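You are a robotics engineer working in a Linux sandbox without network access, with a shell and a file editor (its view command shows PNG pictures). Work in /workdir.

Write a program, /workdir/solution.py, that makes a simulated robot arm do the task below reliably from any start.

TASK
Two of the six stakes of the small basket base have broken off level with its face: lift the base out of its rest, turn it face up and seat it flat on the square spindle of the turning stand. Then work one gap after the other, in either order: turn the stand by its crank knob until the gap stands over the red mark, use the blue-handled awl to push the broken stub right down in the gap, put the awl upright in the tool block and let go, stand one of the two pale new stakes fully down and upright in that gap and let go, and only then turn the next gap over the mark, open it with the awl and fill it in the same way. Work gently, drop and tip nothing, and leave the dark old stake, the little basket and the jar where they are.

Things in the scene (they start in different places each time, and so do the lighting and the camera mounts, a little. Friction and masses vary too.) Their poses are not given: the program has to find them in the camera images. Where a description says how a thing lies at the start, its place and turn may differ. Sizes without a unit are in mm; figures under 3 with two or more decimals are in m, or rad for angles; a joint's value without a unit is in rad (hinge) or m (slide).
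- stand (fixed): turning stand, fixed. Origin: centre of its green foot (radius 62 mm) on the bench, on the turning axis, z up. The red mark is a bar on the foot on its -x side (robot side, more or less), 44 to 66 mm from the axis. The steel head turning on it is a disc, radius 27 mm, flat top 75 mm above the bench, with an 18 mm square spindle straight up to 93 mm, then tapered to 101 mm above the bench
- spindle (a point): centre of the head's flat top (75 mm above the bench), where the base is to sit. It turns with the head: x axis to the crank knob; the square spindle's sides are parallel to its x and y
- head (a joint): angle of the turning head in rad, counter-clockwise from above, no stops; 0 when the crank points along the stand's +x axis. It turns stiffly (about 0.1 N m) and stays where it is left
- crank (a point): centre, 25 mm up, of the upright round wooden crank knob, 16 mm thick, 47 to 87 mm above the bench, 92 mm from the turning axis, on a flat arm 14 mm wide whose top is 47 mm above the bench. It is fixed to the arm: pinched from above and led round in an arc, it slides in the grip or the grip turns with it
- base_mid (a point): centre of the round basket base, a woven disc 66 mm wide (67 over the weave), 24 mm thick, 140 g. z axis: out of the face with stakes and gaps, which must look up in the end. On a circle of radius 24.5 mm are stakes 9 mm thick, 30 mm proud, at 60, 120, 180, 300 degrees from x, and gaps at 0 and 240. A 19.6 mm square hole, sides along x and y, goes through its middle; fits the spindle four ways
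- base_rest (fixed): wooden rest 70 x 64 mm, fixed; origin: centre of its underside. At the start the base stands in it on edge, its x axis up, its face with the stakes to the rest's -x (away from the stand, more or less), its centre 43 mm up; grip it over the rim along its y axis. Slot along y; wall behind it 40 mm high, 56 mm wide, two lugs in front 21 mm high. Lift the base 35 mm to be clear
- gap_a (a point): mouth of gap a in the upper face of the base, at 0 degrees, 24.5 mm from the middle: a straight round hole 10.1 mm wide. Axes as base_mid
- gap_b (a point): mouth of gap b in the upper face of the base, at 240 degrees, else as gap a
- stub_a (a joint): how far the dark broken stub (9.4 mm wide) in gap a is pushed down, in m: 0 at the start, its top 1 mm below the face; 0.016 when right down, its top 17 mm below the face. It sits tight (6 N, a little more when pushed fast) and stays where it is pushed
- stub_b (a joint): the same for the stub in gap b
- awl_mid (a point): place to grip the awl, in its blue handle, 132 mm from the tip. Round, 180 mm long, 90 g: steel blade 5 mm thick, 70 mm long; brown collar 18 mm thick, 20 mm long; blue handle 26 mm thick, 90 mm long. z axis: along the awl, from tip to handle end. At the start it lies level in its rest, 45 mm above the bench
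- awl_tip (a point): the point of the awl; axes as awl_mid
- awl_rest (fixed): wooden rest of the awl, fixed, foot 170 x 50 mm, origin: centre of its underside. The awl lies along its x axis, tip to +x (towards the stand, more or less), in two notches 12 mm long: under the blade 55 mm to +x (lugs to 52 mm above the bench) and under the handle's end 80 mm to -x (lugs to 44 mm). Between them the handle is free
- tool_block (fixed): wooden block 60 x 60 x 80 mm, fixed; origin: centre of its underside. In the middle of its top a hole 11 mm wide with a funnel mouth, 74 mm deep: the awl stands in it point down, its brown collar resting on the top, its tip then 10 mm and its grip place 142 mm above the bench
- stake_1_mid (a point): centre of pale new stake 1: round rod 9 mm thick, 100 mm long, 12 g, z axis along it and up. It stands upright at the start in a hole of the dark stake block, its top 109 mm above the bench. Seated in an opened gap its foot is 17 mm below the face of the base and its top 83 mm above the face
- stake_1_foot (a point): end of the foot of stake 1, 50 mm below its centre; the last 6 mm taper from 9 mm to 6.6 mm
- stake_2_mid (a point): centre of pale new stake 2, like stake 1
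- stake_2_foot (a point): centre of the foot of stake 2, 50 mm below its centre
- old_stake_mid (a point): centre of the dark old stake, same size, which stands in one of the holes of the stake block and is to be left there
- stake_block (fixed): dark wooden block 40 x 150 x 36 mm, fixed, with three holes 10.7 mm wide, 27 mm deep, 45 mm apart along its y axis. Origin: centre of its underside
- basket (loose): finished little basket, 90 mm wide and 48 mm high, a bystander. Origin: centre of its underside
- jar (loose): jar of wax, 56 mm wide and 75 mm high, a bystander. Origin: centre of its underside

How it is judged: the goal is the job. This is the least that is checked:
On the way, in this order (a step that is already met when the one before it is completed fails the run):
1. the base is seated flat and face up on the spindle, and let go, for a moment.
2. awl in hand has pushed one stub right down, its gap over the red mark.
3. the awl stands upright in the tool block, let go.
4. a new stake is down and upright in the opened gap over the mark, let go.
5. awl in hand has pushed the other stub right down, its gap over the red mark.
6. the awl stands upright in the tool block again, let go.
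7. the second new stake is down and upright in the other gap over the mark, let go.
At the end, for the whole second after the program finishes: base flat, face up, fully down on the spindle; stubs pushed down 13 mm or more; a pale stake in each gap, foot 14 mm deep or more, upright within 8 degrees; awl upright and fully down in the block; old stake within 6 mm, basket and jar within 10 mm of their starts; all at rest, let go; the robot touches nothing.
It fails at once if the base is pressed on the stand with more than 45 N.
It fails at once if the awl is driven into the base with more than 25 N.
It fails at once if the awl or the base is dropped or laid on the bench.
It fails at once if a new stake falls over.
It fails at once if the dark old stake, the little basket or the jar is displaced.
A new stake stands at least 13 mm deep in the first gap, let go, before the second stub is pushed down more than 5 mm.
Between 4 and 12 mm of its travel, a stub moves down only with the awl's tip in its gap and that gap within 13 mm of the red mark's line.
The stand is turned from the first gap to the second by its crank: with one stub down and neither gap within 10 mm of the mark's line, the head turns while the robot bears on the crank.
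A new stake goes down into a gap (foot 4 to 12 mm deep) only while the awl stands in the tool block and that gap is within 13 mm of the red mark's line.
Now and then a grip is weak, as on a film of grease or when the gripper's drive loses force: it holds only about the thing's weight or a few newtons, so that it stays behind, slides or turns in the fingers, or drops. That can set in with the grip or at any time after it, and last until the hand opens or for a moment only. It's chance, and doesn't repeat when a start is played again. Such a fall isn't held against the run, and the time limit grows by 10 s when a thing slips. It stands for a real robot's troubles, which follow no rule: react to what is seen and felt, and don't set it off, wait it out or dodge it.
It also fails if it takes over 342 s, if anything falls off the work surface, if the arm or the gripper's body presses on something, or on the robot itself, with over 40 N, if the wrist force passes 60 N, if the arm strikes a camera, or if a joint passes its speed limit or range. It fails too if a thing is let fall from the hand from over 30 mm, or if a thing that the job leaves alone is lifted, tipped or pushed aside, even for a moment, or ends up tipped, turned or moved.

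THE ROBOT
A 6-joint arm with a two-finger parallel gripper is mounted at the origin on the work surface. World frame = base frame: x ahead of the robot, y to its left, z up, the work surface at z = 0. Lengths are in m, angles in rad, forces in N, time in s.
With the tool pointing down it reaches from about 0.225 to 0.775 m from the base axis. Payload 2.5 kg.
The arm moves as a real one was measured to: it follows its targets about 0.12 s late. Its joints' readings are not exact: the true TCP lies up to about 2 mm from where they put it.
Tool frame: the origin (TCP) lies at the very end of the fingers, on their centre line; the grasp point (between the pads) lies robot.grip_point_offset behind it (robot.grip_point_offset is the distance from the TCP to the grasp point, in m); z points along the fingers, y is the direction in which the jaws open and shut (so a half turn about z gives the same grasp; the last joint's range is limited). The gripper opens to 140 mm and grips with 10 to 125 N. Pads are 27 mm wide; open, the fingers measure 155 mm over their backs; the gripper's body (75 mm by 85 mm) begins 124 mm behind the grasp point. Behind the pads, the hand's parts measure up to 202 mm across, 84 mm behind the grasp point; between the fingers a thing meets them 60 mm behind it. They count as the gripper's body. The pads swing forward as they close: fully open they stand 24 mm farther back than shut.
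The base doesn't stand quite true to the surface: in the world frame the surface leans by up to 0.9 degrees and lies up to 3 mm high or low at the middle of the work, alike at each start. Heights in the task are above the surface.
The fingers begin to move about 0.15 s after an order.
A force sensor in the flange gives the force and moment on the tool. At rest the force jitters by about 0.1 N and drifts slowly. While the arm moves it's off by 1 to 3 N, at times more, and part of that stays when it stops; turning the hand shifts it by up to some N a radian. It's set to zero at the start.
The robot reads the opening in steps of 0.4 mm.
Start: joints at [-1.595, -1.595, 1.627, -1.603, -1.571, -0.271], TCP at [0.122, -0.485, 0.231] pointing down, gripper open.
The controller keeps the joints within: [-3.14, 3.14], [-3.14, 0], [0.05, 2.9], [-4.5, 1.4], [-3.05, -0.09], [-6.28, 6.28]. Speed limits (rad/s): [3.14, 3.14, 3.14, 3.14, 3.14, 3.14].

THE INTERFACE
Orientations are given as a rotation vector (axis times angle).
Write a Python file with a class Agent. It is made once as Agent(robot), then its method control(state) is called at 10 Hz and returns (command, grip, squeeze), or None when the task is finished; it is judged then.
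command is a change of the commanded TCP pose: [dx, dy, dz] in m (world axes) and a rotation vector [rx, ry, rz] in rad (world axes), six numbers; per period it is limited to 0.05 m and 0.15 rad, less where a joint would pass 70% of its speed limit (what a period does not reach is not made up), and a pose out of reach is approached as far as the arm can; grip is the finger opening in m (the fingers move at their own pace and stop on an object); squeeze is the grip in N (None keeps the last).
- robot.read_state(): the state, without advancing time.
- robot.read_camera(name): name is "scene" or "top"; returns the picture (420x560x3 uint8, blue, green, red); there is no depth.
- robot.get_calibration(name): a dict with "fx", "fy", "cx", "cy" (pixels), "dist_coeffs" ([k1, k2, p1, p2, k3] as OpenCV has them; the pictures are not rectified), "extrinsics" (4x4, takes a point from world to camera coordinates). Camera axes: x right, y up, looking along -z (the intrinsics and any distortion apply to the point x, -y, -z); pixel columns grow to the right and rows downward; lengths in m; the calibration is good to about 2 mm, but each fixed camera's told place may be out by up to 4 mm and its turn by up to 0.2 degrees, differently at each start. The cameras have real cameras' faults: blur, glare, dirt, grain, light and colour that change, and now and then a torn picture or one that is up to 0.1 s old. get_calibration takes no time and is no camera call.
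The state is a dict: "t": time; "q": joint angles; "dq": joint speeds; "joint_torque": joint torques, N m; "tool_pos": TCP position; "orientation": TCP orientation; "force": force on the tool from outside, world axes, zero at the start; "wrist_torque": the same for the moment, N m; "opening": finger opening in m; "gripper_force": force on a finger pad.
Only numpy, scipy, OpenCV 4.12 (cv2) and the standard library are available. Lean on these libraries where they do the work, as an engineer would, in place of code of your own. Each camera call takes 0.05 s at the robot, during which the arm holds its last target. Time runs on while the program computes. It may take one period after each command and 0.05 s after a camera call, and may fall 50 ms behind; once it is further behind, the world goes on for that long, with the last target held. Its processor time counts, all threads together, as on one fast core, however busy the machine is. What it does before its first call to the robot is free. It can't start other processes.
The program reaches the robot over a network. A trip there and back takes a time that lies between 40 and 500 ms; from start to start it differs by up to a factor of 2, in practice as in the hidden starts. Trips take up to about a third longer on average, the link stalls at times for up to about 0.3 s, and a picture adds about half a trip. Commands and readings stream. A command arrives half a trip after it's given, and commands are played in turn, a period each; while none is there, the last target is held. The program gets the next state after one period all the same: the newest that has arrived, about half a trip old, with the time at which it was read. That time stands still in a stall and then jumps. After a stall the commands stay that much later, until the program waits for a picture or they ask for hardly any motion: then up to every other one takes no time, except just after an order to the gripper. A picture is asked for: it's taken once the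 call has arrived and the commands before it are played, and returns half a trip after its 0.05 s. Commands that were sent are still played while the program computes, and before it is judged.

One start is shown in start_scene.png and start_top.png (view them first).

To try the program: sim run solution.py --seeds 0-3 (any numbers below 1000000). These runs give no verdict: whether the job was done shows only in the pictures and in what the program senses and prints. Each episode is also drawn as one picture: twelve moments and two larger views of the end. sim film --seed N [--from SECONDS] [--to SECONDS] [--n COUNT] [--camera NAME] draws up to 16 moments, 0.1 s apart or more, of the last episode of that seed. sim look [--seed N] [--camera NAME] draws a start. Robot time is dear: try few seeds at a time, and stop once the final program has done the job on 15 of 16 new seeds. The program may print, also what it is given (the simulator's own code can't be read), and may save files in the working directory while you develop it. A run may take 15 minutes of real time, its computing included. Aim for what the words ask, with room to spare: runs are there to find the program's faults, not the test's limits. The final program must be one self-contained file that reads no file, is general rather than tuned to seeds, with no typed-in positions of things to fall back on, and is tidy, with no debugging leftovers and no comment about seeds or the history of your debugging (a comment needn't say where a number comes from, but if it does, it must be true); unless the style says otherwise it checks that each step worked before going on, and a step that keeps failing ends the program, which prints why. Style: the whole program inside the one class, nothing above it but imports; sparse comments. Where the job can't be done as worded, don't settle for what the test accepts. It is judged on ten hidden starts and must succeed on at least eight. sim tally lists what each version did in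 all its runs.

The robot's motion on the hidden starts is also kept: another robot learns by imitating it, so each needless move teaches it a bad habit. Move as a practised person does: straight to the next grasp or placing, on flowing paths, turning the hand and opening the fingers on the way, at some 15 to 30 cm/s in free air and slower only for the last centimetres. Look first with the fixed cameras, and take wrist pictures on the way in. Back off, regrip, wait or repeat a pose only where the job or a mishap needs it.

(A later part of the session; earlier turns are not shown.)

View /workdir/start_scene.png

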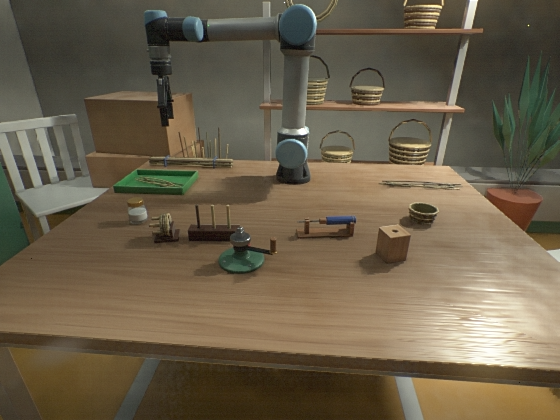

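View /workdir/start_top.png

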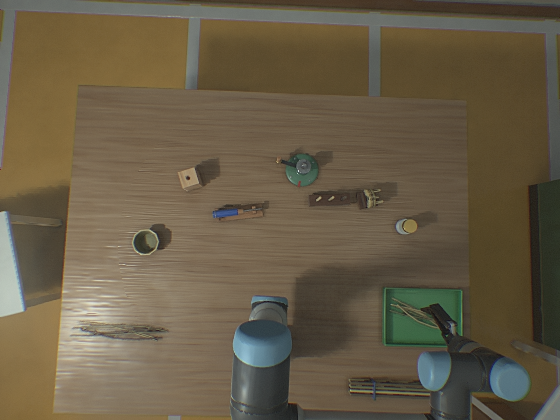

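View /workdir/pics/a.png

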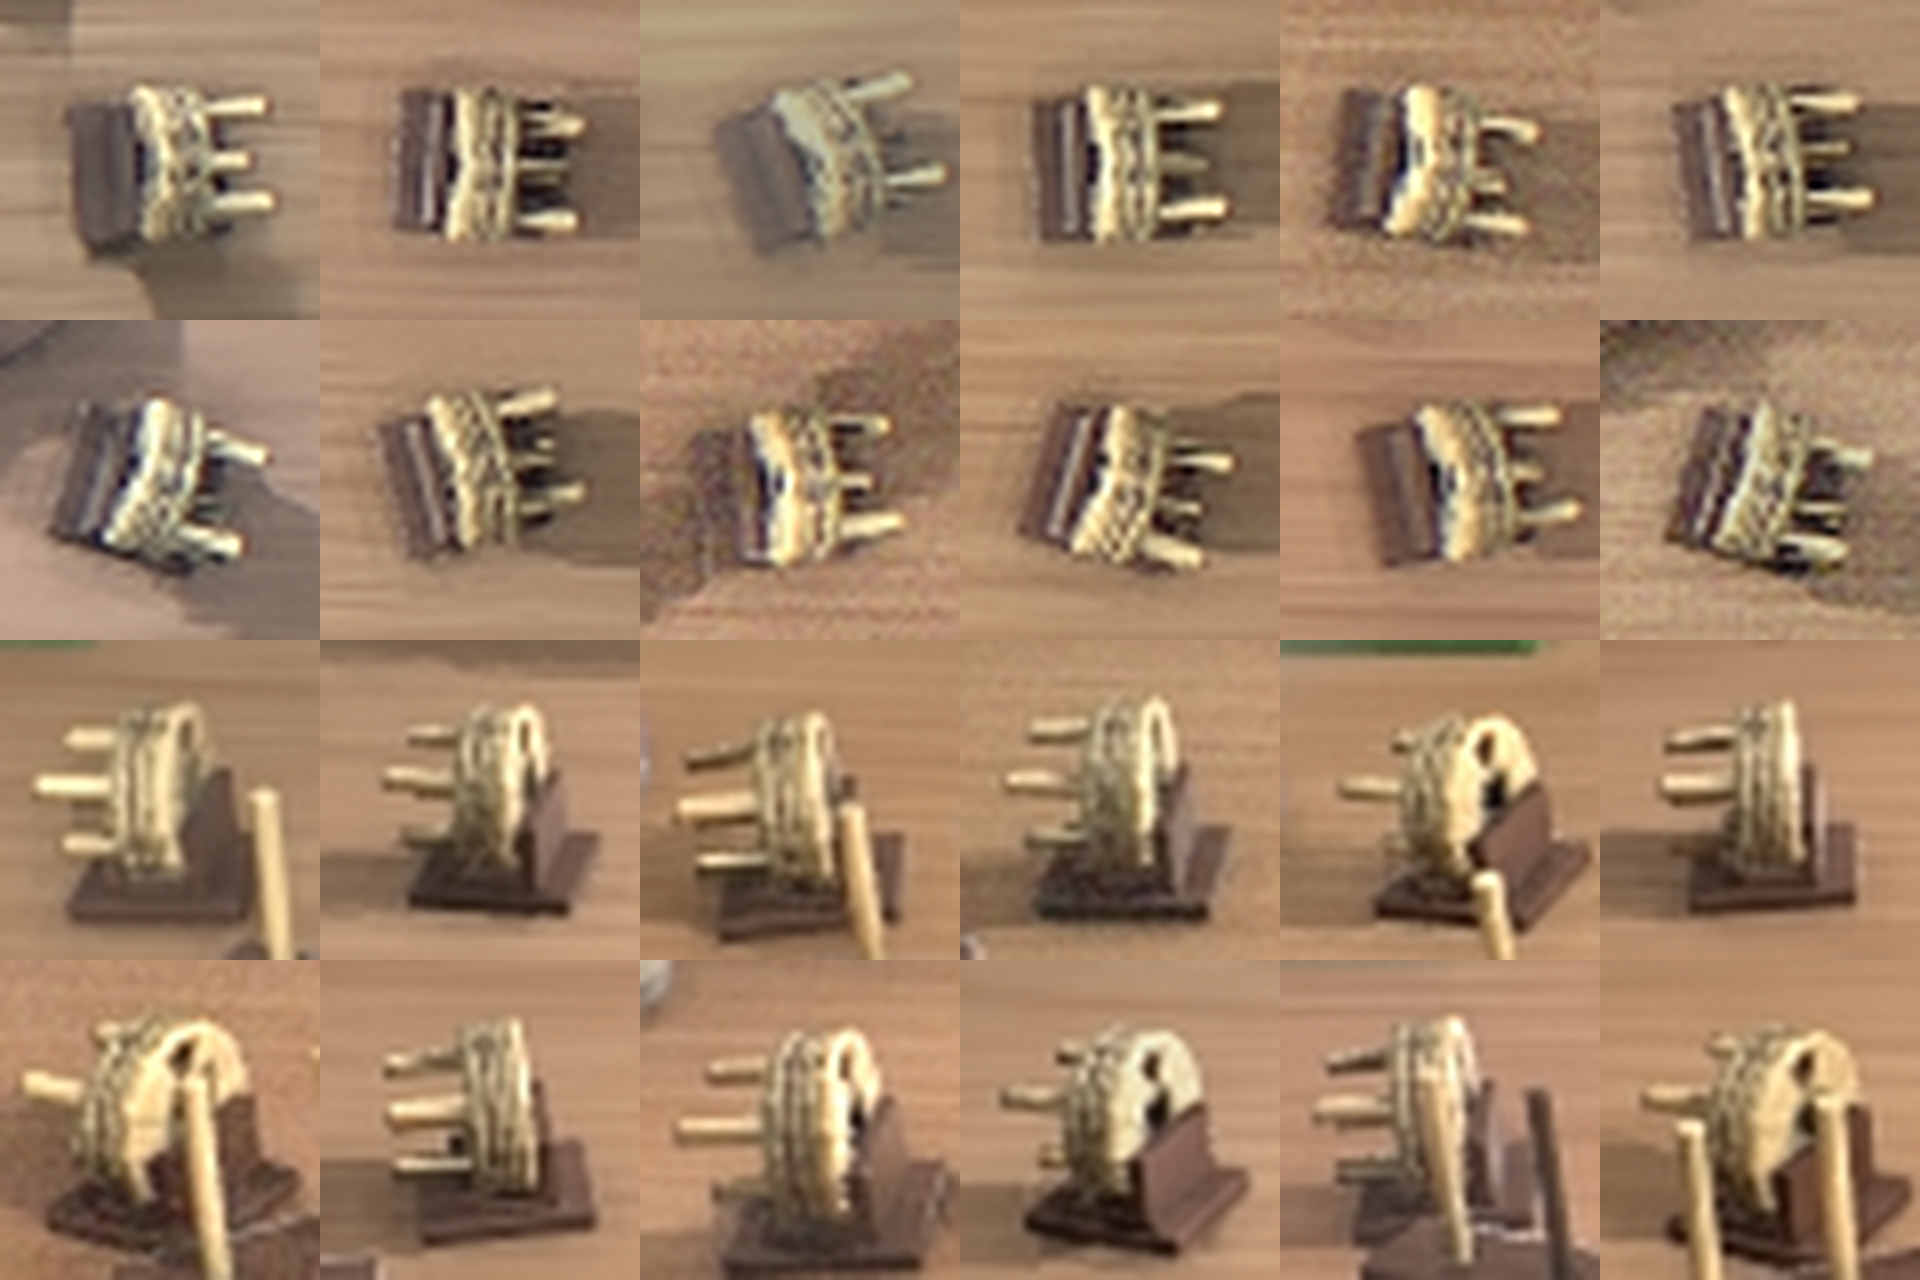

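```bash
cd /workdir; python3 - <<'E'
s=open('dev/vis.py').read()
s=s[:s.index("    @staticmethod\n    def box")]+'''    @staticmethod
    def box(paint,x,y,z,order):
        ring=[(x[0],y[0]),(x[1],y[0]),(x[1],y[1]),(x[0],y[1])]
        return paint,np.array([(a,b,c) for c in z for a,b in ring]+[order],float)
    @staticmethod
    def rod(paint,r,z,order,at=(0,0),n=16):
        a=np.arange(n)*2*np.pi/n; r=np.broadcast_to(r,2)
        return paint,np.vstack([np.c_[at[0]+k*np.cos(a),at[1]+k*np.sin(a),np.full(n,h)] for k,h in zip(r,z)]+[order])
    def put(self,T,parts): return [(p,self.apply(T,v)) for p,v in parts]
    FACES=np.array([(3,2,1,0),(4,5,6,7),(0,1,5,4),(1,2,6,5),(2,3,7,6),(3,0,4,7)])
    def draw(self,cam,parts,win,sub):
        x0,y0,w,h=win
        out=np.zeros((h*sub,w*sub),np.uint8)
        P=np.vstack([v for _,v in parts]); ends=np.cumsum([len(v) for _,v in parts])
        uv=np.int32(np.round(((self.project(cam,P)-(x0,y0)+.5)*sub-.5)*16))
        names=list(self.PAINT)
        for i in np.argsort(-np.linalg.norm(self.apply(cam['T'],P[ends-1]),axis=1),kind='stable'):
            q=uv[ends[i]-len(parts[i][1]):ends[i]-1]; n=len(q)//2; first=1+6*names.index(parts[i][0])
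            if n==4: faces=q[self.FACES]
            else:
                cv2.fillConvexPoly(out,cv2.convexHull(q),first+2,8,4); faces=(q[:n][::-1].copy(),q[n:])
            for k,f in enumerate(faces):
                if cv2.contourArea(f,True)<0: cv2.fillConvexPoly(out,f,first+k,8,4)
        return out
    def window(self,cam,parts,pad):
        uv=self.project(cam,np.vstack([v[:-1] for _,v in parts]))
        lo=np.clip(np.floor(uv.min(0))-pad,0,(550,410)).astype(int); hi=np.clip(np.ceil(uv.max(0))+pad,lo+8,(560,420)).astype(int)
        return (*lo,*(hi-lo))
    MIX=np.array([[.33,.34,.33],[-1,0,1],[-.8,1.6,-.8]],np.float32)
    PSF=.4; ROB=20
    def fit(self,views,model,x,steps,hide=(),prior=None,rounds=(1.2,.9,.7,.7,.7,.7),dbg=None):
        x=np.array(x,float); steps=np.array(steps,float); x0=x.copy(); S=self.SUB
        for blur in rounds:
            H=np.eye(len(x))*1e-6; g=np.zeros(len(x)); cost=base=0
            parts=[model(x)]+[model(x+s*d) for d in np.diag(steps) for s in (1,-1)]
            for cam,img in views:
                win=self.window(cam,parts[0],7); x1,y1,w,h=win
                I=img[y1:y1+h,x1:x1+w]@self.MIX.T
                lab=[self.draw(cam,p,win,S) for p in parts]
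                cell=(np.arange(h*S)[:,None]//S*w+np.arange(w*S)//S)
                ids=np.flatnonzero(np.bincount(lab[0].ravel())>=4)
                lut=np.zeros(256,int); lut[ids]=np.arange(len(ids))
                C=np.bincount((cell*len(ids)+lut[lab[0]]).ravel(),minlength=w*h*len(ids)).reshape(h,w,-1).astype('f4')/S**2
                soft=lambda a,s=blur: cv2.GaussianBlur(a,(0,0),s)
                seen=np.ones((h,w),'f4')
                if len(hide): seen=np.float32(cv2.dilate(self.draw(cam,hide,win,1),np.ones((3,3),'u1'))==0)
                free=np.float32(soft(1-C[...,0],blur+.1)<.05)*seen
                B=(soft(I*free[...,None],1.3)+.02*soft(I*free[...,None],4)+1e-5*I.mean((0,1)))/(soft(free,1.3)+.02*soft(free,4)+1e-5)[...,None]
                I=soft(I,np.sqrt(blur**2-self.PSF**2))
                C=soft(C); A=C[...,1:].reshape(w*h,-1)
                y=(I-C[...,:1]*B).reshape(-1,3)
                near=(seen*(C[...,0]<.99)).ravel()
                wt=near; mean=B.mean((0,1))
                for _ in range(2):
                    G=np.linalg.inv((A.T*wt)@A+.01*np.eye(A.shape[1]))
                    col=G@((A.T*wt)@y+.01*mean); r=y-A@col
                    e=(r*r).sum(1); s2=np.median(e[near>0])+2
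                    wt=near/(1+e/s2/self.ROB)
                pal=np.zeros((256,1,4),'f4'); pal[1:,0,:3]=mean; pal[ids[1:],0,:3]=col; pal[0,0,3]=1
                sh=[cv2.resize(cv2.LUT(cv2.merge([l]*4),pal),(w,h),interpolation=cv2.INTER_AREA) for l in lab[1:]]
                J=[soft(a-b)/2 for a,b in zip(sh[::2],sh[1::2])]
                J=np.array([(j[...,:3]+j[...,3:]*B).reshape(-1,3) for j in J])
                J-=A@(G@((A.T*wt)@J))
                Jw=(J*wt[:,None]).reshape(len(x),-1)/s2/10
                H+=Jw@J.reshape(len(x),-1).T; g+=Jw@r.ravel()
                cost+=(e*near).sum(); base+=(((I-B)**2).sum(2).ravel()*near).sum()
                if dbg is not None: dbg[id(cam)]=(win,img,((C[...,:1]*B).reshape(-1,3)+A@col).reshape(h,w,3)@np.linalg.inv(self.MIX).T,lab[0])
            if prior is not None:
                p=(steps/prior)**2; H+=np.diag(p); g+=p*(x0-x)/steps
            d=np.linalg.solve(H,g); x+=steps*d*min(1,3/np.abs(d).max())
        return x,1-cost/base,H/np.outer(steps,steps)
    PAINT=dict(foot=(-.3,1.5,1.8),cone=(-.15,1.3,1.7),neck=(-.3,1.3,1.7),mark=(-.1,-.3,-1.5),hub=(-1.,.7,.6),arm=(-.9,.9,.8),steel=(0,.9,.7),spindle=(0,.8,.6),knob=(0,-.3,-.2),
      block=(-.1,0,.1),lid=(.3,0,.4),hole=(-.8,0,-.3),rack=(-.55,.3,0),stake=(.3,-.1,.5),old=(-.6,.2,.1),weave=(0,-.1,.6),face=(.3,-.1,.6),gap=(-.8,0,0),square=(-.8,0,0),rest=(-.6,.3,0),wall=(-.6,.3,0),
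      blade=(0,.6,.5),collar=(0,-.2,-.2),handle=(0,2.6,1.6),tray=(0,0,0),lug=(0,-.1,-.1),pad=(-1.,.6,.5),finger=(-1,.6,.5),pad2=(-1.,.6,.5),finger2=(-1,.6,.5))
    def features(self,img):
        small=cv2.medianBlur(np.uint8(img[::2,::2]),31)
        L=np.log((img+6)/(cv2.resize(small,img.shape[1::-1]).astype('f4')+6))
        return L@np.array([[1/3,1/3,1/3],[1.5,0,-1.5],[0,3,-3]],'f4').T
'''+s[s.index("    def match"):s.index("    def m_foot")]+'''
    D=dict(rim=6,cone=14,neck=17,hub=21,hubz=40,disc=62,R=62,top=23,r27=27,markz=10,markw=3,armz=40,hole=8,w=30,rw=20,rl=75,br=33.5,bt=12,sr=4.5,sl=42,foot=8,w0=13,w1=21,bx=0,by=0,roll=0,afoot=6,tip=85,lw1=10,lw2=17,hr=13,hend=180,hbeg=90,cbeg=70,kr=8,kt=87,kR=92,
       t=7.5,t2=12,l1=30,l2=65,dz=0,hw=13.5,dw=0,a0=0)
    def m_foot(s):
        d=s.D
        return [s.rod('foot',d['R'],(0,d['rim']),(0,0,0),n=32),s.rod('cone',(d['R'],d['top']),(d['rim'],d['cone']),(0,0,1),n=32),s.rod('neck',d['neck'],(d['cone'],d['hubz']),(0,0,3)),
            s.rod('hub',d['hub'],(d['hubz'],d['disc']),(0,0,4)),s.rod('steel',d['r27'],(d['disc'],75),(0,0,5),n=24),s.rod('spindle',11,(75,93),(0,0,6)),s.rod('spindle',(11,6),(93,101),(0,0,7))]
    def m_mark(s,yaw):
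        d=s.D
        return s.put(s.flat(0,0,yaw),[s.box('mark',(-66,-44),(-d['markw'],d['markw']),(d['markz']-3,d['markz']),(0,0,2))])
    def m_crank(s,a):
        d=s.D
        return s.put(s.flat(0,0,a),[s.box('arm',(18,98),(-7,7),(d['armz'],47),(.1,0,4)),s.rod('knob',d['kr'],(47,d['kt']),(.1,0,5),(d['kR'],0))])
    def m_block(s):
        d=s.D; w=d['w']
        return [s.box('block',(-w,w),(-w,w),(0,80),(0,0,0)),s.box('lid',(-w,w),(-w,w),(80,80),(0,0,1)),s.rod('hole',d['hole'],(80,80),(0,0,2))]
    def m_rack(s,old=None):
        d=s.D
        return [s.box('rack',(-d['rw'],d['rw']),(-d['rl'],d['rl']),(0,36),(0,0,0))]+[s.rod('old' if y==old else 'stake',d['sr'],(36,109),(0,y/100,2),(0,y),10) for y in(-45,0,45)]
    def m_base(s):
        d=s.D; t=d['bt']
        at=lambda a:24.5*np.array([np.cos(np.radians(a)),np.sin(np.radians(a))])
        parts=[s.rod('weave',d['br'],(-t,t),(0,0,0),n=24)]+[s.rod('stake',d['sr'],(t,d['sl']),(0,0,.3),at(a),10) for a in(60,120,180,300)]
        for z in(-t,t):
            parts+=[s.rod('face',31,(z,z),(0,0,z/120),n=24),s.box('square',(-9.8,9.8),(-9.8,9.8),(z,z),(0,0,z/60))]+[s.rod('gap',5,(z,z),(0,0,z/60),at(a),10) for a in(0,240)]
        return parts
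    def m_rest(s):
        d=s.D
        T=s.pose((d['bx'],d['by'],43),Rot.from_rotvec([0,-np.pi/2,0]))@s.flat(0,0,d['roll']/24)
        return [s.box('rest',(-35,35),(-32,32),(0,d['foot']),(0,0,0)),s.box('wall',(d['w0'],d['w1']),(-28,28),(d['foot'],40),(d['bx']+1,d['by'],43))]+s.put(T,s.m_base())
    def m_awl(s):
        d=s.D
        return [s.rod('blade',(1,2.5),(d['a0'],d['a0']+6),(0,0,121),n=10),s.rod('blade',2.5,(d['a0']+6,d['cbeg']),(0,0,121.5),n=10),s.rod('collar',9,(d['cbeg'],d['hbeg']),(0,0,122)),s.rod('handle',d['hr'],(d['hbeg'],d['hend']),(0,0,122.5))]
    def m_awlrest(s):
        d=s.D
        T=s.pose((d['tip'],0,45),Rot.from_rotvec([0,-np.pi/2,0]))
        return [s.box('tray',(-85,85),(-25,25),(0,d['afoot']),(-37,0,0)),s.box('lug',(49,61),(-d['lw1'],d['lw1']),(d['afoot'],52),(-37,0,20)),s.box('lug',(-86,-74),(-d['lw2'],d['lw2']),(d['afoot'],40),(-37,0,20))]+s.put(T,s.m_awl())
    def setback(s,w): return 100-np.sqrt(1e4-(w/2-4.7)**2)
    def m_fingers(s,w):
        d=s.D
        z=-s.setback(w)+d['dz']; h=w/2+d['dw']; a=d['hw']
        return [p for k,n in((1,''),(-1,'2')) for p in(s.box('pad'+n,(-a,a),sorted((k*h,k*(h+d['t']))),(z-d['l1'],z),(0,k*(h+4),-18)),s.box('finger'+n,(-a,a),sorted((k*h,k*(h+d['t2']))),(z-d['l2'],z-d['l1']),(0,k*(h+4),-19)))]
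def show(dbg,z=3,W=70,Hh=56):
    t=[]
    for win,img,syn,lab in dbg.values():
        x,y,w,h=win
        for im in(img[y:y+h,x:x+w],syn):
            c=np.zeros((Hh,W,3),'u1'); im=np.clip(im,0,255)[:Hh,:W]; c[:im.shape[0],:im.shape[1]]=im
            t.append(cv2.resize(c,None,fx=z,fy=z,interpolation=cv2.INTER_NEAREST))
    return np.hstack(t)
'''
open('dev/vis.py','w').write(s)
E
cat > dev/shape.py <<'E'
import pickle,glob,cv2,numpy as np,sys,time
sys.path.insert(0,'dev')
from vis import *
cv2.setNumThreads(1)
np.set_printoptions(precision=2,suppress=True,linewidth=200)
C=pickle.load(open('exp/coarse.pkl','rb')); F=pickle.load(open('exp/fine.pkl','rb'))
S=dict(stand='rim cone neck hub hubz disc R r27 markz markw armz kr kt kR',awl='afoot tip lw1 lw2 hr hend hbeg cbeg a0',block='hole w',rack='rw rl sr',rest='br bt sl foot w0 w1 bx by roll')
data={}
for f in F:
    d=pickle.load(open(f,'rb')); v=V(); v.setup(d['cal']); im={n:np.mean(d['img'][n],0).astype('f4') for n in d['img']}
    data[f]=v,im,{n:v.features(im[n]) for n in im}
def M(v,k,x,f):
    if k=='stand': return v.put(v.flat(x[0],x[1],0),v.m_foot()+v.m_crank(x[2])+v.m_mark(x[3]))
    return v.put(v.flat(*x[:3]),dict(awl=v.m_awlrest,block=v.m_block,rack=lambda:v.m_rack(C[f]['old']),rest=v.m_rest)[k]())
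P={}
for f,(v,im,ft) in data.items():
    for k in S:
        x=F[f][k]['top'].copy()
        if k=='rack': x=C[f]['rack'][3].copy()
        if k=='stand' and f[5:8]=='s1_': x[2]=.85
        for n in im:
            y=x.copy(); s,d=v.match(v.cams[n],ft[n],M(v,k,y,f),5 if n=='scene' else 2); y[:2]=v.slide(v.cams[n],np.r_[y[:2],35],d)[:2]; P[f,k,n]=y
for it in range(3):
  rows={}; new={}
  for k in S:
    keys=S[k].split(); HH=0; gg=0; Q=[]
    for f,(v,im,ft) in data.items():
        dbg={}
        for n in('top','scene'):
            hide=[p for j in S if j!=k and n=='scene' and P[f,j,n][0]>P[f,k,n][0] for p in M(v,j,P[f,j,n],f)]
            x=P[f,k,n]; m=len(x); steps=[1,1,.02,.03][:m]
            x,q,_=v.fit([(v.cams[n],im[n])],lambda x:M(v,k,x,f),x,steps,hide,prior=np.array([20,20,.1,.02][:m]),dbg=dbg); P[f,k,n]=x; Q.append(q)
            D0=V.D
            def mod(z):
                v.D={**D0,**dict(zip(keys,z[m:]))}; r=M(v,k,z,f); del v.D; return r
            z0=np.r_[x,[D0[a] for a in keys]]
            z,q,H=v.fit([(v.cams[n],im[n])],mod,z0,steps+[1]*len(keys),hide,prior=np.r_[[20,20,.1,.02][:m],[3]*len(keys)],rounds=(.7,.7))
            Hs=np.linalg.inv(np.linalg.inv(H)[m:,m:]); HH=HH+Hs; gg=gg+Hs@(z-z0)[m:]
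        rows.setdefault(k,[]).append(show(dbg))
    dz=np.linalg.solve(HH,gg); new.update({a:round(V.D[a]+b,1) for a,b in zip(keys,dz)})
    print(k,np.mean(Q).round(3),{a:float(new[a]) for a in keys})
  if it==0 or it==2:
    for f in data: print(f[5:8],*[np.r_[(P[f,k,'scene']-P[f,k,'top'])[:2],np.degrees((P[f,k,'scene']-P[f,k,'top'])[2])].round(1) for k in S])
  V.D={**V.D,**new}
pickle.dump(P,open('exp/P.pkl','wb'))
cv2.imwrite('pics/a.png',np.vstack([np.hstack([rows[k][i],rows[k][i+1]]) for k in rows for i in(0,4)]))
E
OMP_NUM_THREADS=1 python3 dev/shape.py
```

View /workdir/pics/a.png

```text
stand 0.901 {'rim': 7.6, 'cone': 15.1, 'neck': 16.4, 'hub': 19.2, 'hubz': 40.5, 'disc': 61.8, 'R': 61.2, 'r27': 26.2, 'markz': 10.5, 'markw': 3.5, 'armz': 42.3, 'kr': 7.8, 'kt': 87.0, 'kR': 91.6}
awl 0.893 {'afoot': 5.1, 'tip': 85.6, 'lw1': 9.2, 'lw2': 19.3, 'hr': 11.9, 'hend': 179.2, 'hbeg': 90.2, 'cbeg': 70.1, 'a0': -0.1}
block 0.949 {'hole': 7.3, 'w': 30.0}
rack 0.899 {'rw': 19.6, 'rl': 74.5, 'sr': 3.3}
rest 0.761 {'br': 31.8, 'bt': 10.8, 'sl': 40.7, 'foot': 8.2, 'w0': 13.0, 'w1': 22.0, 'bx': 1.2, 'by': 0.6, 'roll': 0.2}
s0_ [11.1 -7.1  1. ] [ 7.8 -7.   1.7] [ 8.9 -7.8  0.3] [25.4  6.9  6.9] [ 8.  -3.8  0. ]
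s10 [ 3.1  3.  -0. ] [1.4 4.  1.8] [ 3.9  3.4 -1.1] [ 6.9  4.2 -0.9] [3.2 3.6 0. ]
s11 [ 4.  -3.1  2.8] [ 1.7 -1.3  2.2] [ 4.7 -2.  -0.8] [ 6.1 -2.1 -0.3] [-4.4 -6.8  0.6]
s1_ [-13.6  -2.6  -1.4] [-18.5   3.2   2.5] [-12.5  -0.6  -2.3] [-8.7 -3.4  0.3] [-14.1  -2.6   0.2]
s2_ [-0.4  1.5  1.3] [-2.5  1.7  3.1] [-0.9 -1.6  0.9] [ 1.7  4.4 -1.3] [-0.5  6.5 -0.9]
s3_ [ 2.6  0.2 -0.8] [2.8 2.2 2. ] [ 4.2  2.2 -0.1] [ 4.9  5.8 -0.6] [1.3 2.8 0.3]
s4_ [ 2.3 -2.   2.3] [-1.3  0.5  2.1] [ 0.3 -0.7  0.5] [13.2  5.2 10.7] [-1.7 -1.9 -1. ]
s5_ [-2.6  0.8 -1.3] [-8.7  5.1  2.9] [-2.1  2.6  0.5] [ 2.1 -0.4 -0.5] [-4.4 -1.8 -2.7]
s6_ [4.7 0.1 1.9] [ 4.   2.5 -0.4] [ 4.1  1.1 -0.3] [7.7 1.3 0.2] [ 2.5  3.3 -0.8]
s7_ [7.3 0.8 2.3] [8.2 1.4 0.1] [10.3 -0.7 -1.8] [ 9.4  4.8 -1.3] [ 8.9  4.7 -0.8]
s8_ [-1.   1.5  1.8] [-4.   6.3  2.4] [ 1.5  3.  -1.6] [-0.2  2.6 -1.8] [21.4 13.8 -1.4]
s9_ [-5.4  0.6 -0.2] [-8.7  1.2  1.6] [-4.6  1.1 -0.7] [ 8.5 17.9 10.1] [-5.   1.3 -1.4]
stand 0.904 {'rim': 8.0, 'cone': 15.9, 'neck': 16.1, 'hub': 18.8, 'hubz': 40.7, 'disc': 61.7, 'R': 61.0, 'r27': 26.1, 'markz': 11.0, 'markw': 3.7, 'armz': 43.2, 'kr': 7.7, 'kt': 87.2, 'kR': 91.5}
awl 0.902 {'afoot': 4.8, 'tip': 85.8, 'lw1': 8.7, 'lw2': 20.8, 'hr': 11.7, 'hend': 179.0, 'hbeg': 90.3, 'cbeg': 70.0, 'a0': -0.1}
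block 0.95 {'hole': 7.1, 'w': 30.0}
rack 0.902 {'rw': 19.6, 'rl': 74.5, 'sr': 3.3}
rest 0.811 {'br': 31.8, 'bt': 10.6, 'sl': 40.6, 'foot': 8.2, 'w0': 13.0, 'w1': 22.6, 'bx': 1.4, 'by': 0.7, 'roll': 0.0}
stand 0.904 {'rim': 8.1, 'cone': 16.5, 'neck': 15.9, 'hub': 18.8, 'hubz': 40.8, 'disc': 61.8, 'R': 60.9, 'r27': 26.1, 'markz': 11.5, 'markw': 3.8, 'armz': 43.5, 'kr': 7.6, 'kt': 87.2, 'kR': 91.4}
awl 0.903 {'afoot': 4.6, 'tip': 85.9, 'lw1': 8.5, 'lw2': 21.4, 'hr': 11.6, 'hend': 178.9, 'hbeg': 90.3, 'cbeg': 69.9, 'a0': -0.2}
block 0.95 {'hole': 7.1, 'w': 30.0}
rack 0.913 {'rw': 19.6, 'rl': 74.4, 'sr': 3.3}
rest 0.821 {'br': 31.9, 'bt': 10.6, 'sl': 40.7, 'foot': 8.0, 'w0': 13.4, 'w1': 23.1, 'bx': 2.1, 'by': 0.6, 'roll': -0.0}
s0_ [12.7 -7.   1. ] [ 7.  -6.9  1.6] [ 8.5 -7.7 -0. ] [17.9  5.6  1.2] [ 8.6 -3.8 -0.8]
s10 [ 5.2  2.8 -0. ] [0.6 3.6 1.6] [ 4.   3.3 -1.2] [ 7.   4.1 -0.5] [ 3.4  4.2 -0.5]
s11 [ 5.  -2.8  1.1] [ 0.3 -1.5  1.9] [ 4.6 -2.  -0.9] [ 6.4 -2.  -0. ] [-3.8 -7.2  2.1]
s1_ [-12.   -2.6  -0.9] [-19.3   2.7   2.4] [-12.4  -0.6  -2.4] [-8.2 -3.6  0.7] [-13.8  -2.4  -0.5]
s2_ [0.9 1.5 1.4] [-3.5  1.6  3. ] [-0.9 -1.6  0.4] [ 1.9  3.8 -0.7] [-0.4  6.7 -1.1]
s3_ [ 4.7 -0.   1. ] [1.6 1.9 1.9] [ 4.3  2.2 -0.2] [ 5.1  5.2 -0.4] [3.2 3.7 0.2]
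s4_ [ 3.8 -1.9  1.3] [-3.1  0.3  1.9] [ 0.5 -0.8  0.6] [ 4.  -1.3  2. ] [-1.4 -2.1 -1.1]
s5_ [-0.5  0.3 -0.4] [-10.1   4.8   2.1] [-1.9  2.5  0.6] [ 2.3 -0.5 -0.4] [-4.6 -1.3 -3. ]
s6_ [5.2 0.6 0.7] [ 3.7  1.4 -0.4] [ 4.   1.1 -0.3] [ 6.8  1.2 -0.2] [ 2.6  3.5 -0.9]
s7_ [ 9.7  0.  -0.5] [8.3 0.3 0.3] [10.4 -0.7 -1.9] [ 9.6  4.6 -0.9] [ 8.9  5.  -1. ]
s8_ [0.5 1.4 1.3] [-5.   5.1  2.4] [ 1.5  3.  -1.8] [ 0.2  2.5 -1.3] [-1.5  3.5 -0.2]
s9_ [-4.1  0.2 -0.2] [-9.5  0.9  1.8] [-4.6  1.  -0.2] [ 0.2 30.9 11.3] [-5.7  1.8 -0.2]
```

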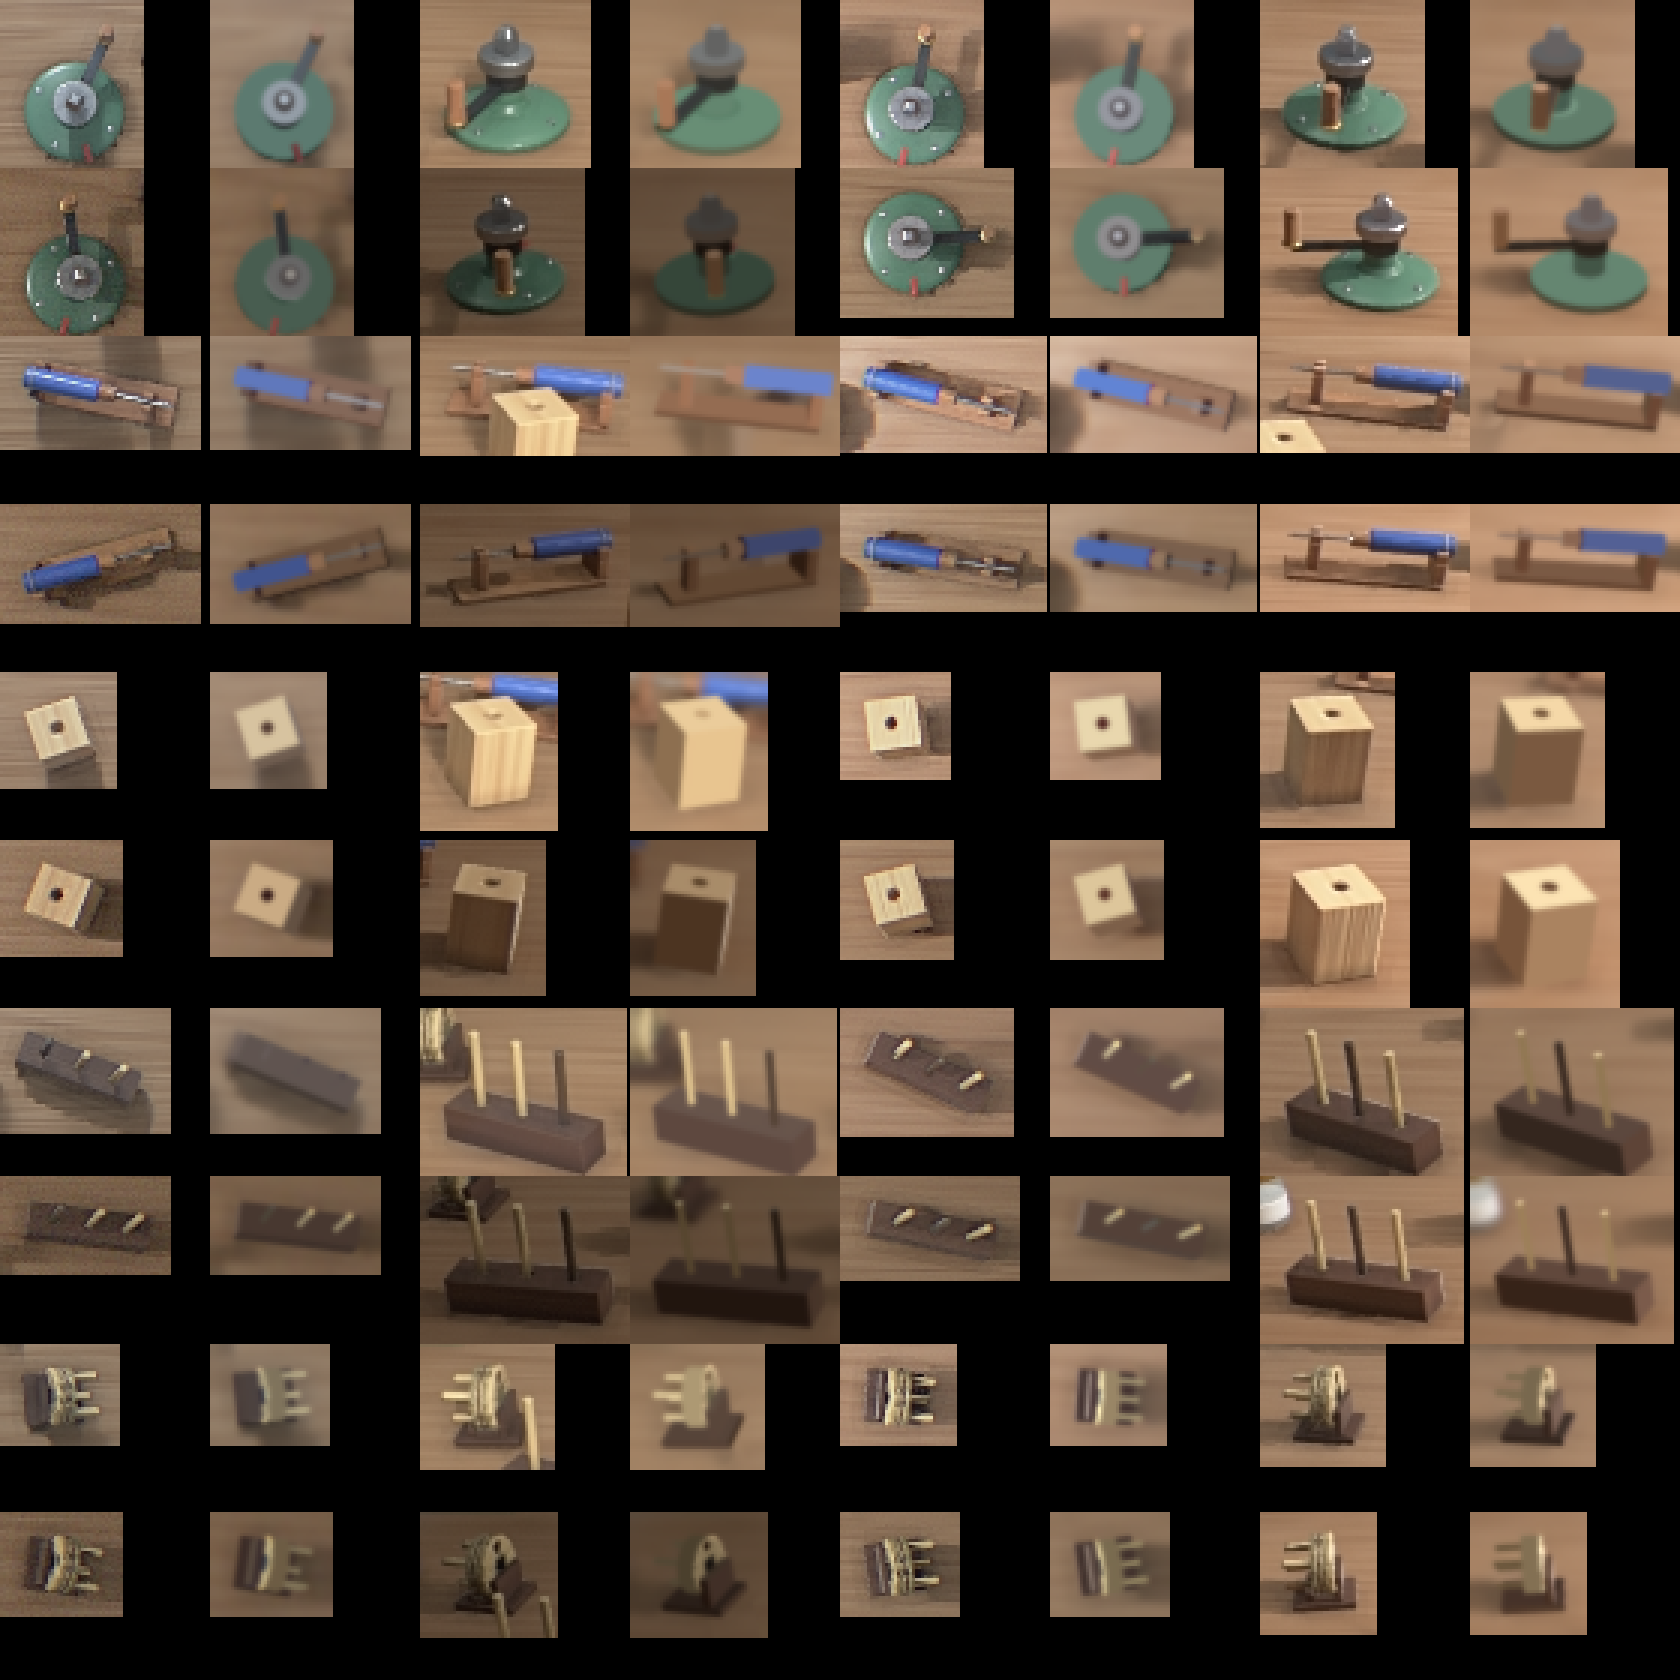

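```bash
cd /workdir; cat > dev/ca.py <<'E'
import pickle,glob,cv2,numpy as np,sys
sys.path.insert(0,'dev')
from vis import *
np.set_printoptions(precision=2,suppress=True,linewidth=200)
P=pickle.load(open('exp/P.pkl','rb'));C=pickle.load(open('exp/coarse.pkl','rb'))
Y,X=np.mgrid[:420,:560].astype('f4'); X-=279.5;Y-=209.5
col={}
for f in C:
    d=pickle.load(open(f,'rb')); o=[]; v=V(); v.setup(d['cal'])
    for n in('top','scene'):
        im=np.mean(d['img'][n],0).astype('f4'); L=np.log(im+10); L=cv2.GaussianBlur(L,(0,0),.8)-cv2.GaussianBlur(L,(0,0),2.5)
        g=L[...,1]; gy,gx=np.gradient(g)
        for c in(0,2):
            A=np.stack([g,gx,gy,(gx*X+gy*Y)/200],-1).reshape(-1,4); y=L[...,c].ravel(); w=np.ones(len(y))
            for _ in range(5):
                s=np.linalg.lstsq(A*w[:,None],y*w,rcond=None)[0]; w=1/np.sqrt(1+((y-A@s)/.01)**2)
            o.append(s[1:]/s[0])
        ft=v.features(im)
        for k in('stand','awl','block','rack','rest'):
            x=P[f,k,n]
            if k=='rack' and np.abs(x-P[f,k,'scene'])[:2].max()>14: continue
            m=v.put(v.flat(x[0],x[1],0),v.m_foot()+v.m_crank(x[2])+v.m_mark(x[3])) if k=='stand' else v.put(v.flat(*x[:3]),dict(awl=v.m_awlrest,block=v.m_block,rack=lambda:v.m_rack(C[f]['old']),rest=v.m_rest)[k]())
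            win=v.window(v.cams[n],m,2); lab=v.draw(v.cams[n],m,win,1); F=ft[win[1]:win[1]+win[3],win[0]:win[0]+win[2]]
            for i,p in enumerate(v.PAINT):
                mk=(lab>0)&((lab.astype(int)-1)//6==i)
                if mk.sum()>2: col.setdefault((p,n),[]).append(np.median(F[mk],0))
    print(f[5:8],*o)
for p in V.PAINT:
    if (p,'scene') in col: print(p,*[(np.mean(col[p,n],0),np.std(col[p,n],0)) for n in('top','scene') if (p,n) in col])
E
python3 dev/ca.py | sed 's/array//g'
```

```text
s0_ [-0.08 -0.02  0.78] [ 0.03  0.07 -0.64] [-0.01  0.02  0.24] [ 0.   -0.   -0.07]
s10 [-0.12 -0.05  0.82] [ 0.05 -0.01 -0.57] [-0.01  0.01  0.23] [ 0.   -0.01 -0.08]
s11 [-0.12 -0.06  0.83] [ 0.09  0.12 -0.75] [-0.01  0.01  0.23] [-0.   -0.   -0.09]
s1_ [-0.1  -0.04  0.83] [ 0.07  0.   -0.63] [-0.01  0.02  0.22] [-0.   -0.01 -0.08]
s2_ [-0.11 -0.06  0.72] [ 0.08  0.02 -0.51] [-0.01  0.01  0.23] [-0.   -0.01 -0.07]
s3_ [-0.14 -0.05  0.83] [ 0.03  0.05 -0.67] [-0.01  0.01  0.23] [ 0.01  0.   -0.08]
s4_ [-0.06 -0.02  0.82] [ 0.08  0.08 -0.66] [-0.    0.    0.22] [-0.    0.   -0.07]
s5_ [-0.12 -0.06  0.83] [ 0.04  0.02 -0.6 ] [-0.01  0.    0.21] [ 0.   -0.   -0.07]
s6_ [-0.09 -0.05  0.72] [ 0.06 -0.01 -0.55] [0.   0.   0.21] [ 0.   -0.   -0.07]
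s7_ [-0.11 -0.01  0.73] [ 0.07  0.   -0.59] [-0.01  0.    0.22] [ 0.01 -0.   -0.08]
s8_ [-0.14 -0.05  0.85] [ 0.02  0.02 -0.65] [-0.01  0.01  0.22] [-0.    0.   -0.08]
s9_ [-0.1  -0.05  0.66] [ 0.05  0.02 -0.46] [-0.01  0.    0.24] [ 0.   -0.01 -0.09]
foot (([-0.25,  0.11,  0.16], dtype=float32), ([0.11, 0.06, 0.08], dtype=float32)) (([-0.32,  0.16,  0.24], dtype=float32), ([0.1 , 0.04, 0.04], dtype=float32))
cone (([-0.13,  0.72,  1.19], dtype=float32), ([0.03, 0.11, 0.23], dtype=float32)) (([-0.19,  0.83,  1.41], dtype=float32), ([0.06, 0.06, 0.1 ], dtype=float32))
neck (([-0.5 ,  0.77,  1.32], dtype=float32), ([0.2 , 0.11, 0.22], dtype=float32))
mark (([-0.12, -0.18, -0.69], dtype=float32), ([0.08, 0.09, 0.18], dtype=float32)) (([-0.13,  0.16,  0.01], dtype=float32), ([0.03, 0.06, 0.2 ], dtype=float32))
hub (([-1.01,  0.33,  0.38], dtype=float32), ([0.14, 0.14, 0.21], dtype=float32))
arm (([-0.49,  0.62,  0.6 ], dtype=float32), ([0.18, 0.12, 0.23], dtype=float32)) (([-0.6 ,  0.38,  0.46], dtype=float32), ([0.26, 0.26, 0.42], dtype=float32))
steel (([0.09, 0.6 , 0.57], dtype=float32), ([0.08, 0.08, 0.09], dtype=float32)) (([-0.22,  0.33,  0.26], dtype=float32), ([0.11, 0.09, 0.13], dtype=float32))
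spindle (([-0.04,  0.55,  0.47], dtype=float32), ([0.09, 0.08, 0.08], dtype=float32)) (([-0.22,  0.59,  0.5 ], dtype=float32), ([0.08, 0.05, 0.1 ], dtype=float32))
knob (([-0.03, -0.04, -0.05], dtype=float32), ([0.11, 0.06, 0.05], dtype=float32)) (([-0.26, -0.14, -0.14], dtype=float32), ([0.18, 0.06, 0.08], dtype=float32))
block (([-0.28, -0.01, -0.04], dtype=float32), ([0.17, 0.09, 0.11], dtype=float32)) (([-0.23, -0.11, -0.07], dtype=float32), ([0.26, 0.09, 0.13], dtype=float32))
lid (([0.3 , 0.11, 0.23], dtype=float32), ([0.08, 0.08, 0.08], dtype=float32)) (([0.35, 0.16, 0.3 ], dtype=float32), ([0.06, 0.08, 0.11], dtype=float32))
hole (([-0.17, -0.01, -0.05], dtype=float32), ([0.06, 0.07, 0.1 ], dtype=float32)) (([0.04, 0.03, 0.12], dtype=float32), ([0.13, 0.04, 0.07], dtype=float32))
rack (([-0.37,  0.12, -0.02], dtype=float32), ([0.07, 0.04, 0.07], dtype=float32)) (([-0.65,  0.04, -0.11], dtype=float32), ([0.12, 0.1 , 0.11], dtype=float32))
stake (([-0.  ,  0.1 ,  0.23], dtype=float32), ([0.16, 0.04, 0.06], dtype=float32)) (([0.  , 0.  , 0.08], dtype=float32), ([0.12, 0.02, 0.07], dtype=float32))
old (([-0.34,  0.24,  0.18], dtype=float32), ([0.07, 0.05, 0.04], dtype=float32)) (([-0.42,  0.04, -0.01], dtype=float32), ([0.15, 0.03, 0.06], dtype=float32))
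weave (([-0.09,  0.03,  0.2 ], dtype=float32), ([0.04, 0.03, 0.03], dtype=float32)) (([-0.07,  0.07,  0.19], dtype=float32), ([0.09, 0.03, 0.07], dtype=float32))
face (([0.36, 0.11, 0.36], dtype=float32), ([0.07, 0.05, 0.05], dtype=float32)) (([0.38, 0.15, 0.28], dtype=float32), ([0.09, 0.06, 0.09], dtype=float32))
gap (([0.38, 0.26, 0.46], dtype=float32), ([0.11, 0.05, 0.07], dtype=float32)) (([ 0.05, -0.01,  0.13], dtype=float32), ([0.33, 0.18, 0.16], dtype=float32))
square (([0.07, 0.37, 0.48], dtype=float32), ([0.15, 0.1 , 0.09], dtype=float32)) (([0.1 , 0.17, 0.29], dtype=float32), ([0.29, 0.08, 0.07], dtype=float32))
rest (([-0.47,  0.12, -0.05], dtype=float32), ([0.08, 0.05, 0.07], dtype=float32)) (([-0.56,  0.08, -0.05], dtype=float32), ([0.11, 0.07, 0.08], dtype=float32))
wall (([-0.3 ,  0.26,  0.14], dtype=float32), ([0.06, 0.04, 0.05], dtype=float32)) (([-0.34,  0.06, -0.05], dtype=float32), ([0.12, 0.09, 0.1 ], dtype=float32))
blade (([-0.14,  0.33,  0.23], dtype=float32), ([0.1 , 0.09, 0.08], dtype=float32)) (([-0.05,  0.16,  0.12], dtype=float32), ([0.07, 0.05, 0.04], dtype=float32))
collar (([-0.13, -0.03, -0.11], dtype=float32), ([0.09, 0.05, 0.05], dtype=float32)) (([-0.2 ,  0.  , -0.05], dtype=float32), ([0.14, 0.06, 0.06], dtype=float32))
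handle (([-0.14,  1.39,  1.06], dtype=float32), ([0.08, 0.22, 0.21], dtype=float32)) (([-0.13,  1.28,  0.89], dtype=float32), ([0.16, 0.16, 0.13], dtype=float32))
tray (([-0.27, -0.03, -0.07], dtype=float32), ([0.13, 0.06, 0.07], dtype=float32)) (([-0.21, -0.07, -0.09], dtype=float32), ([0.2 , 0.07, 0.08], dtype=float32))
lug (([-0.3 ,  0.02, -0.08], dtype=float32), ([0.15, 0.07, 0.09], dtype=float32)) (([-0.5 , -0.18, -0.27], dtype=float32), ([0.21, 0.11, 0.11], dtype=float32))
```

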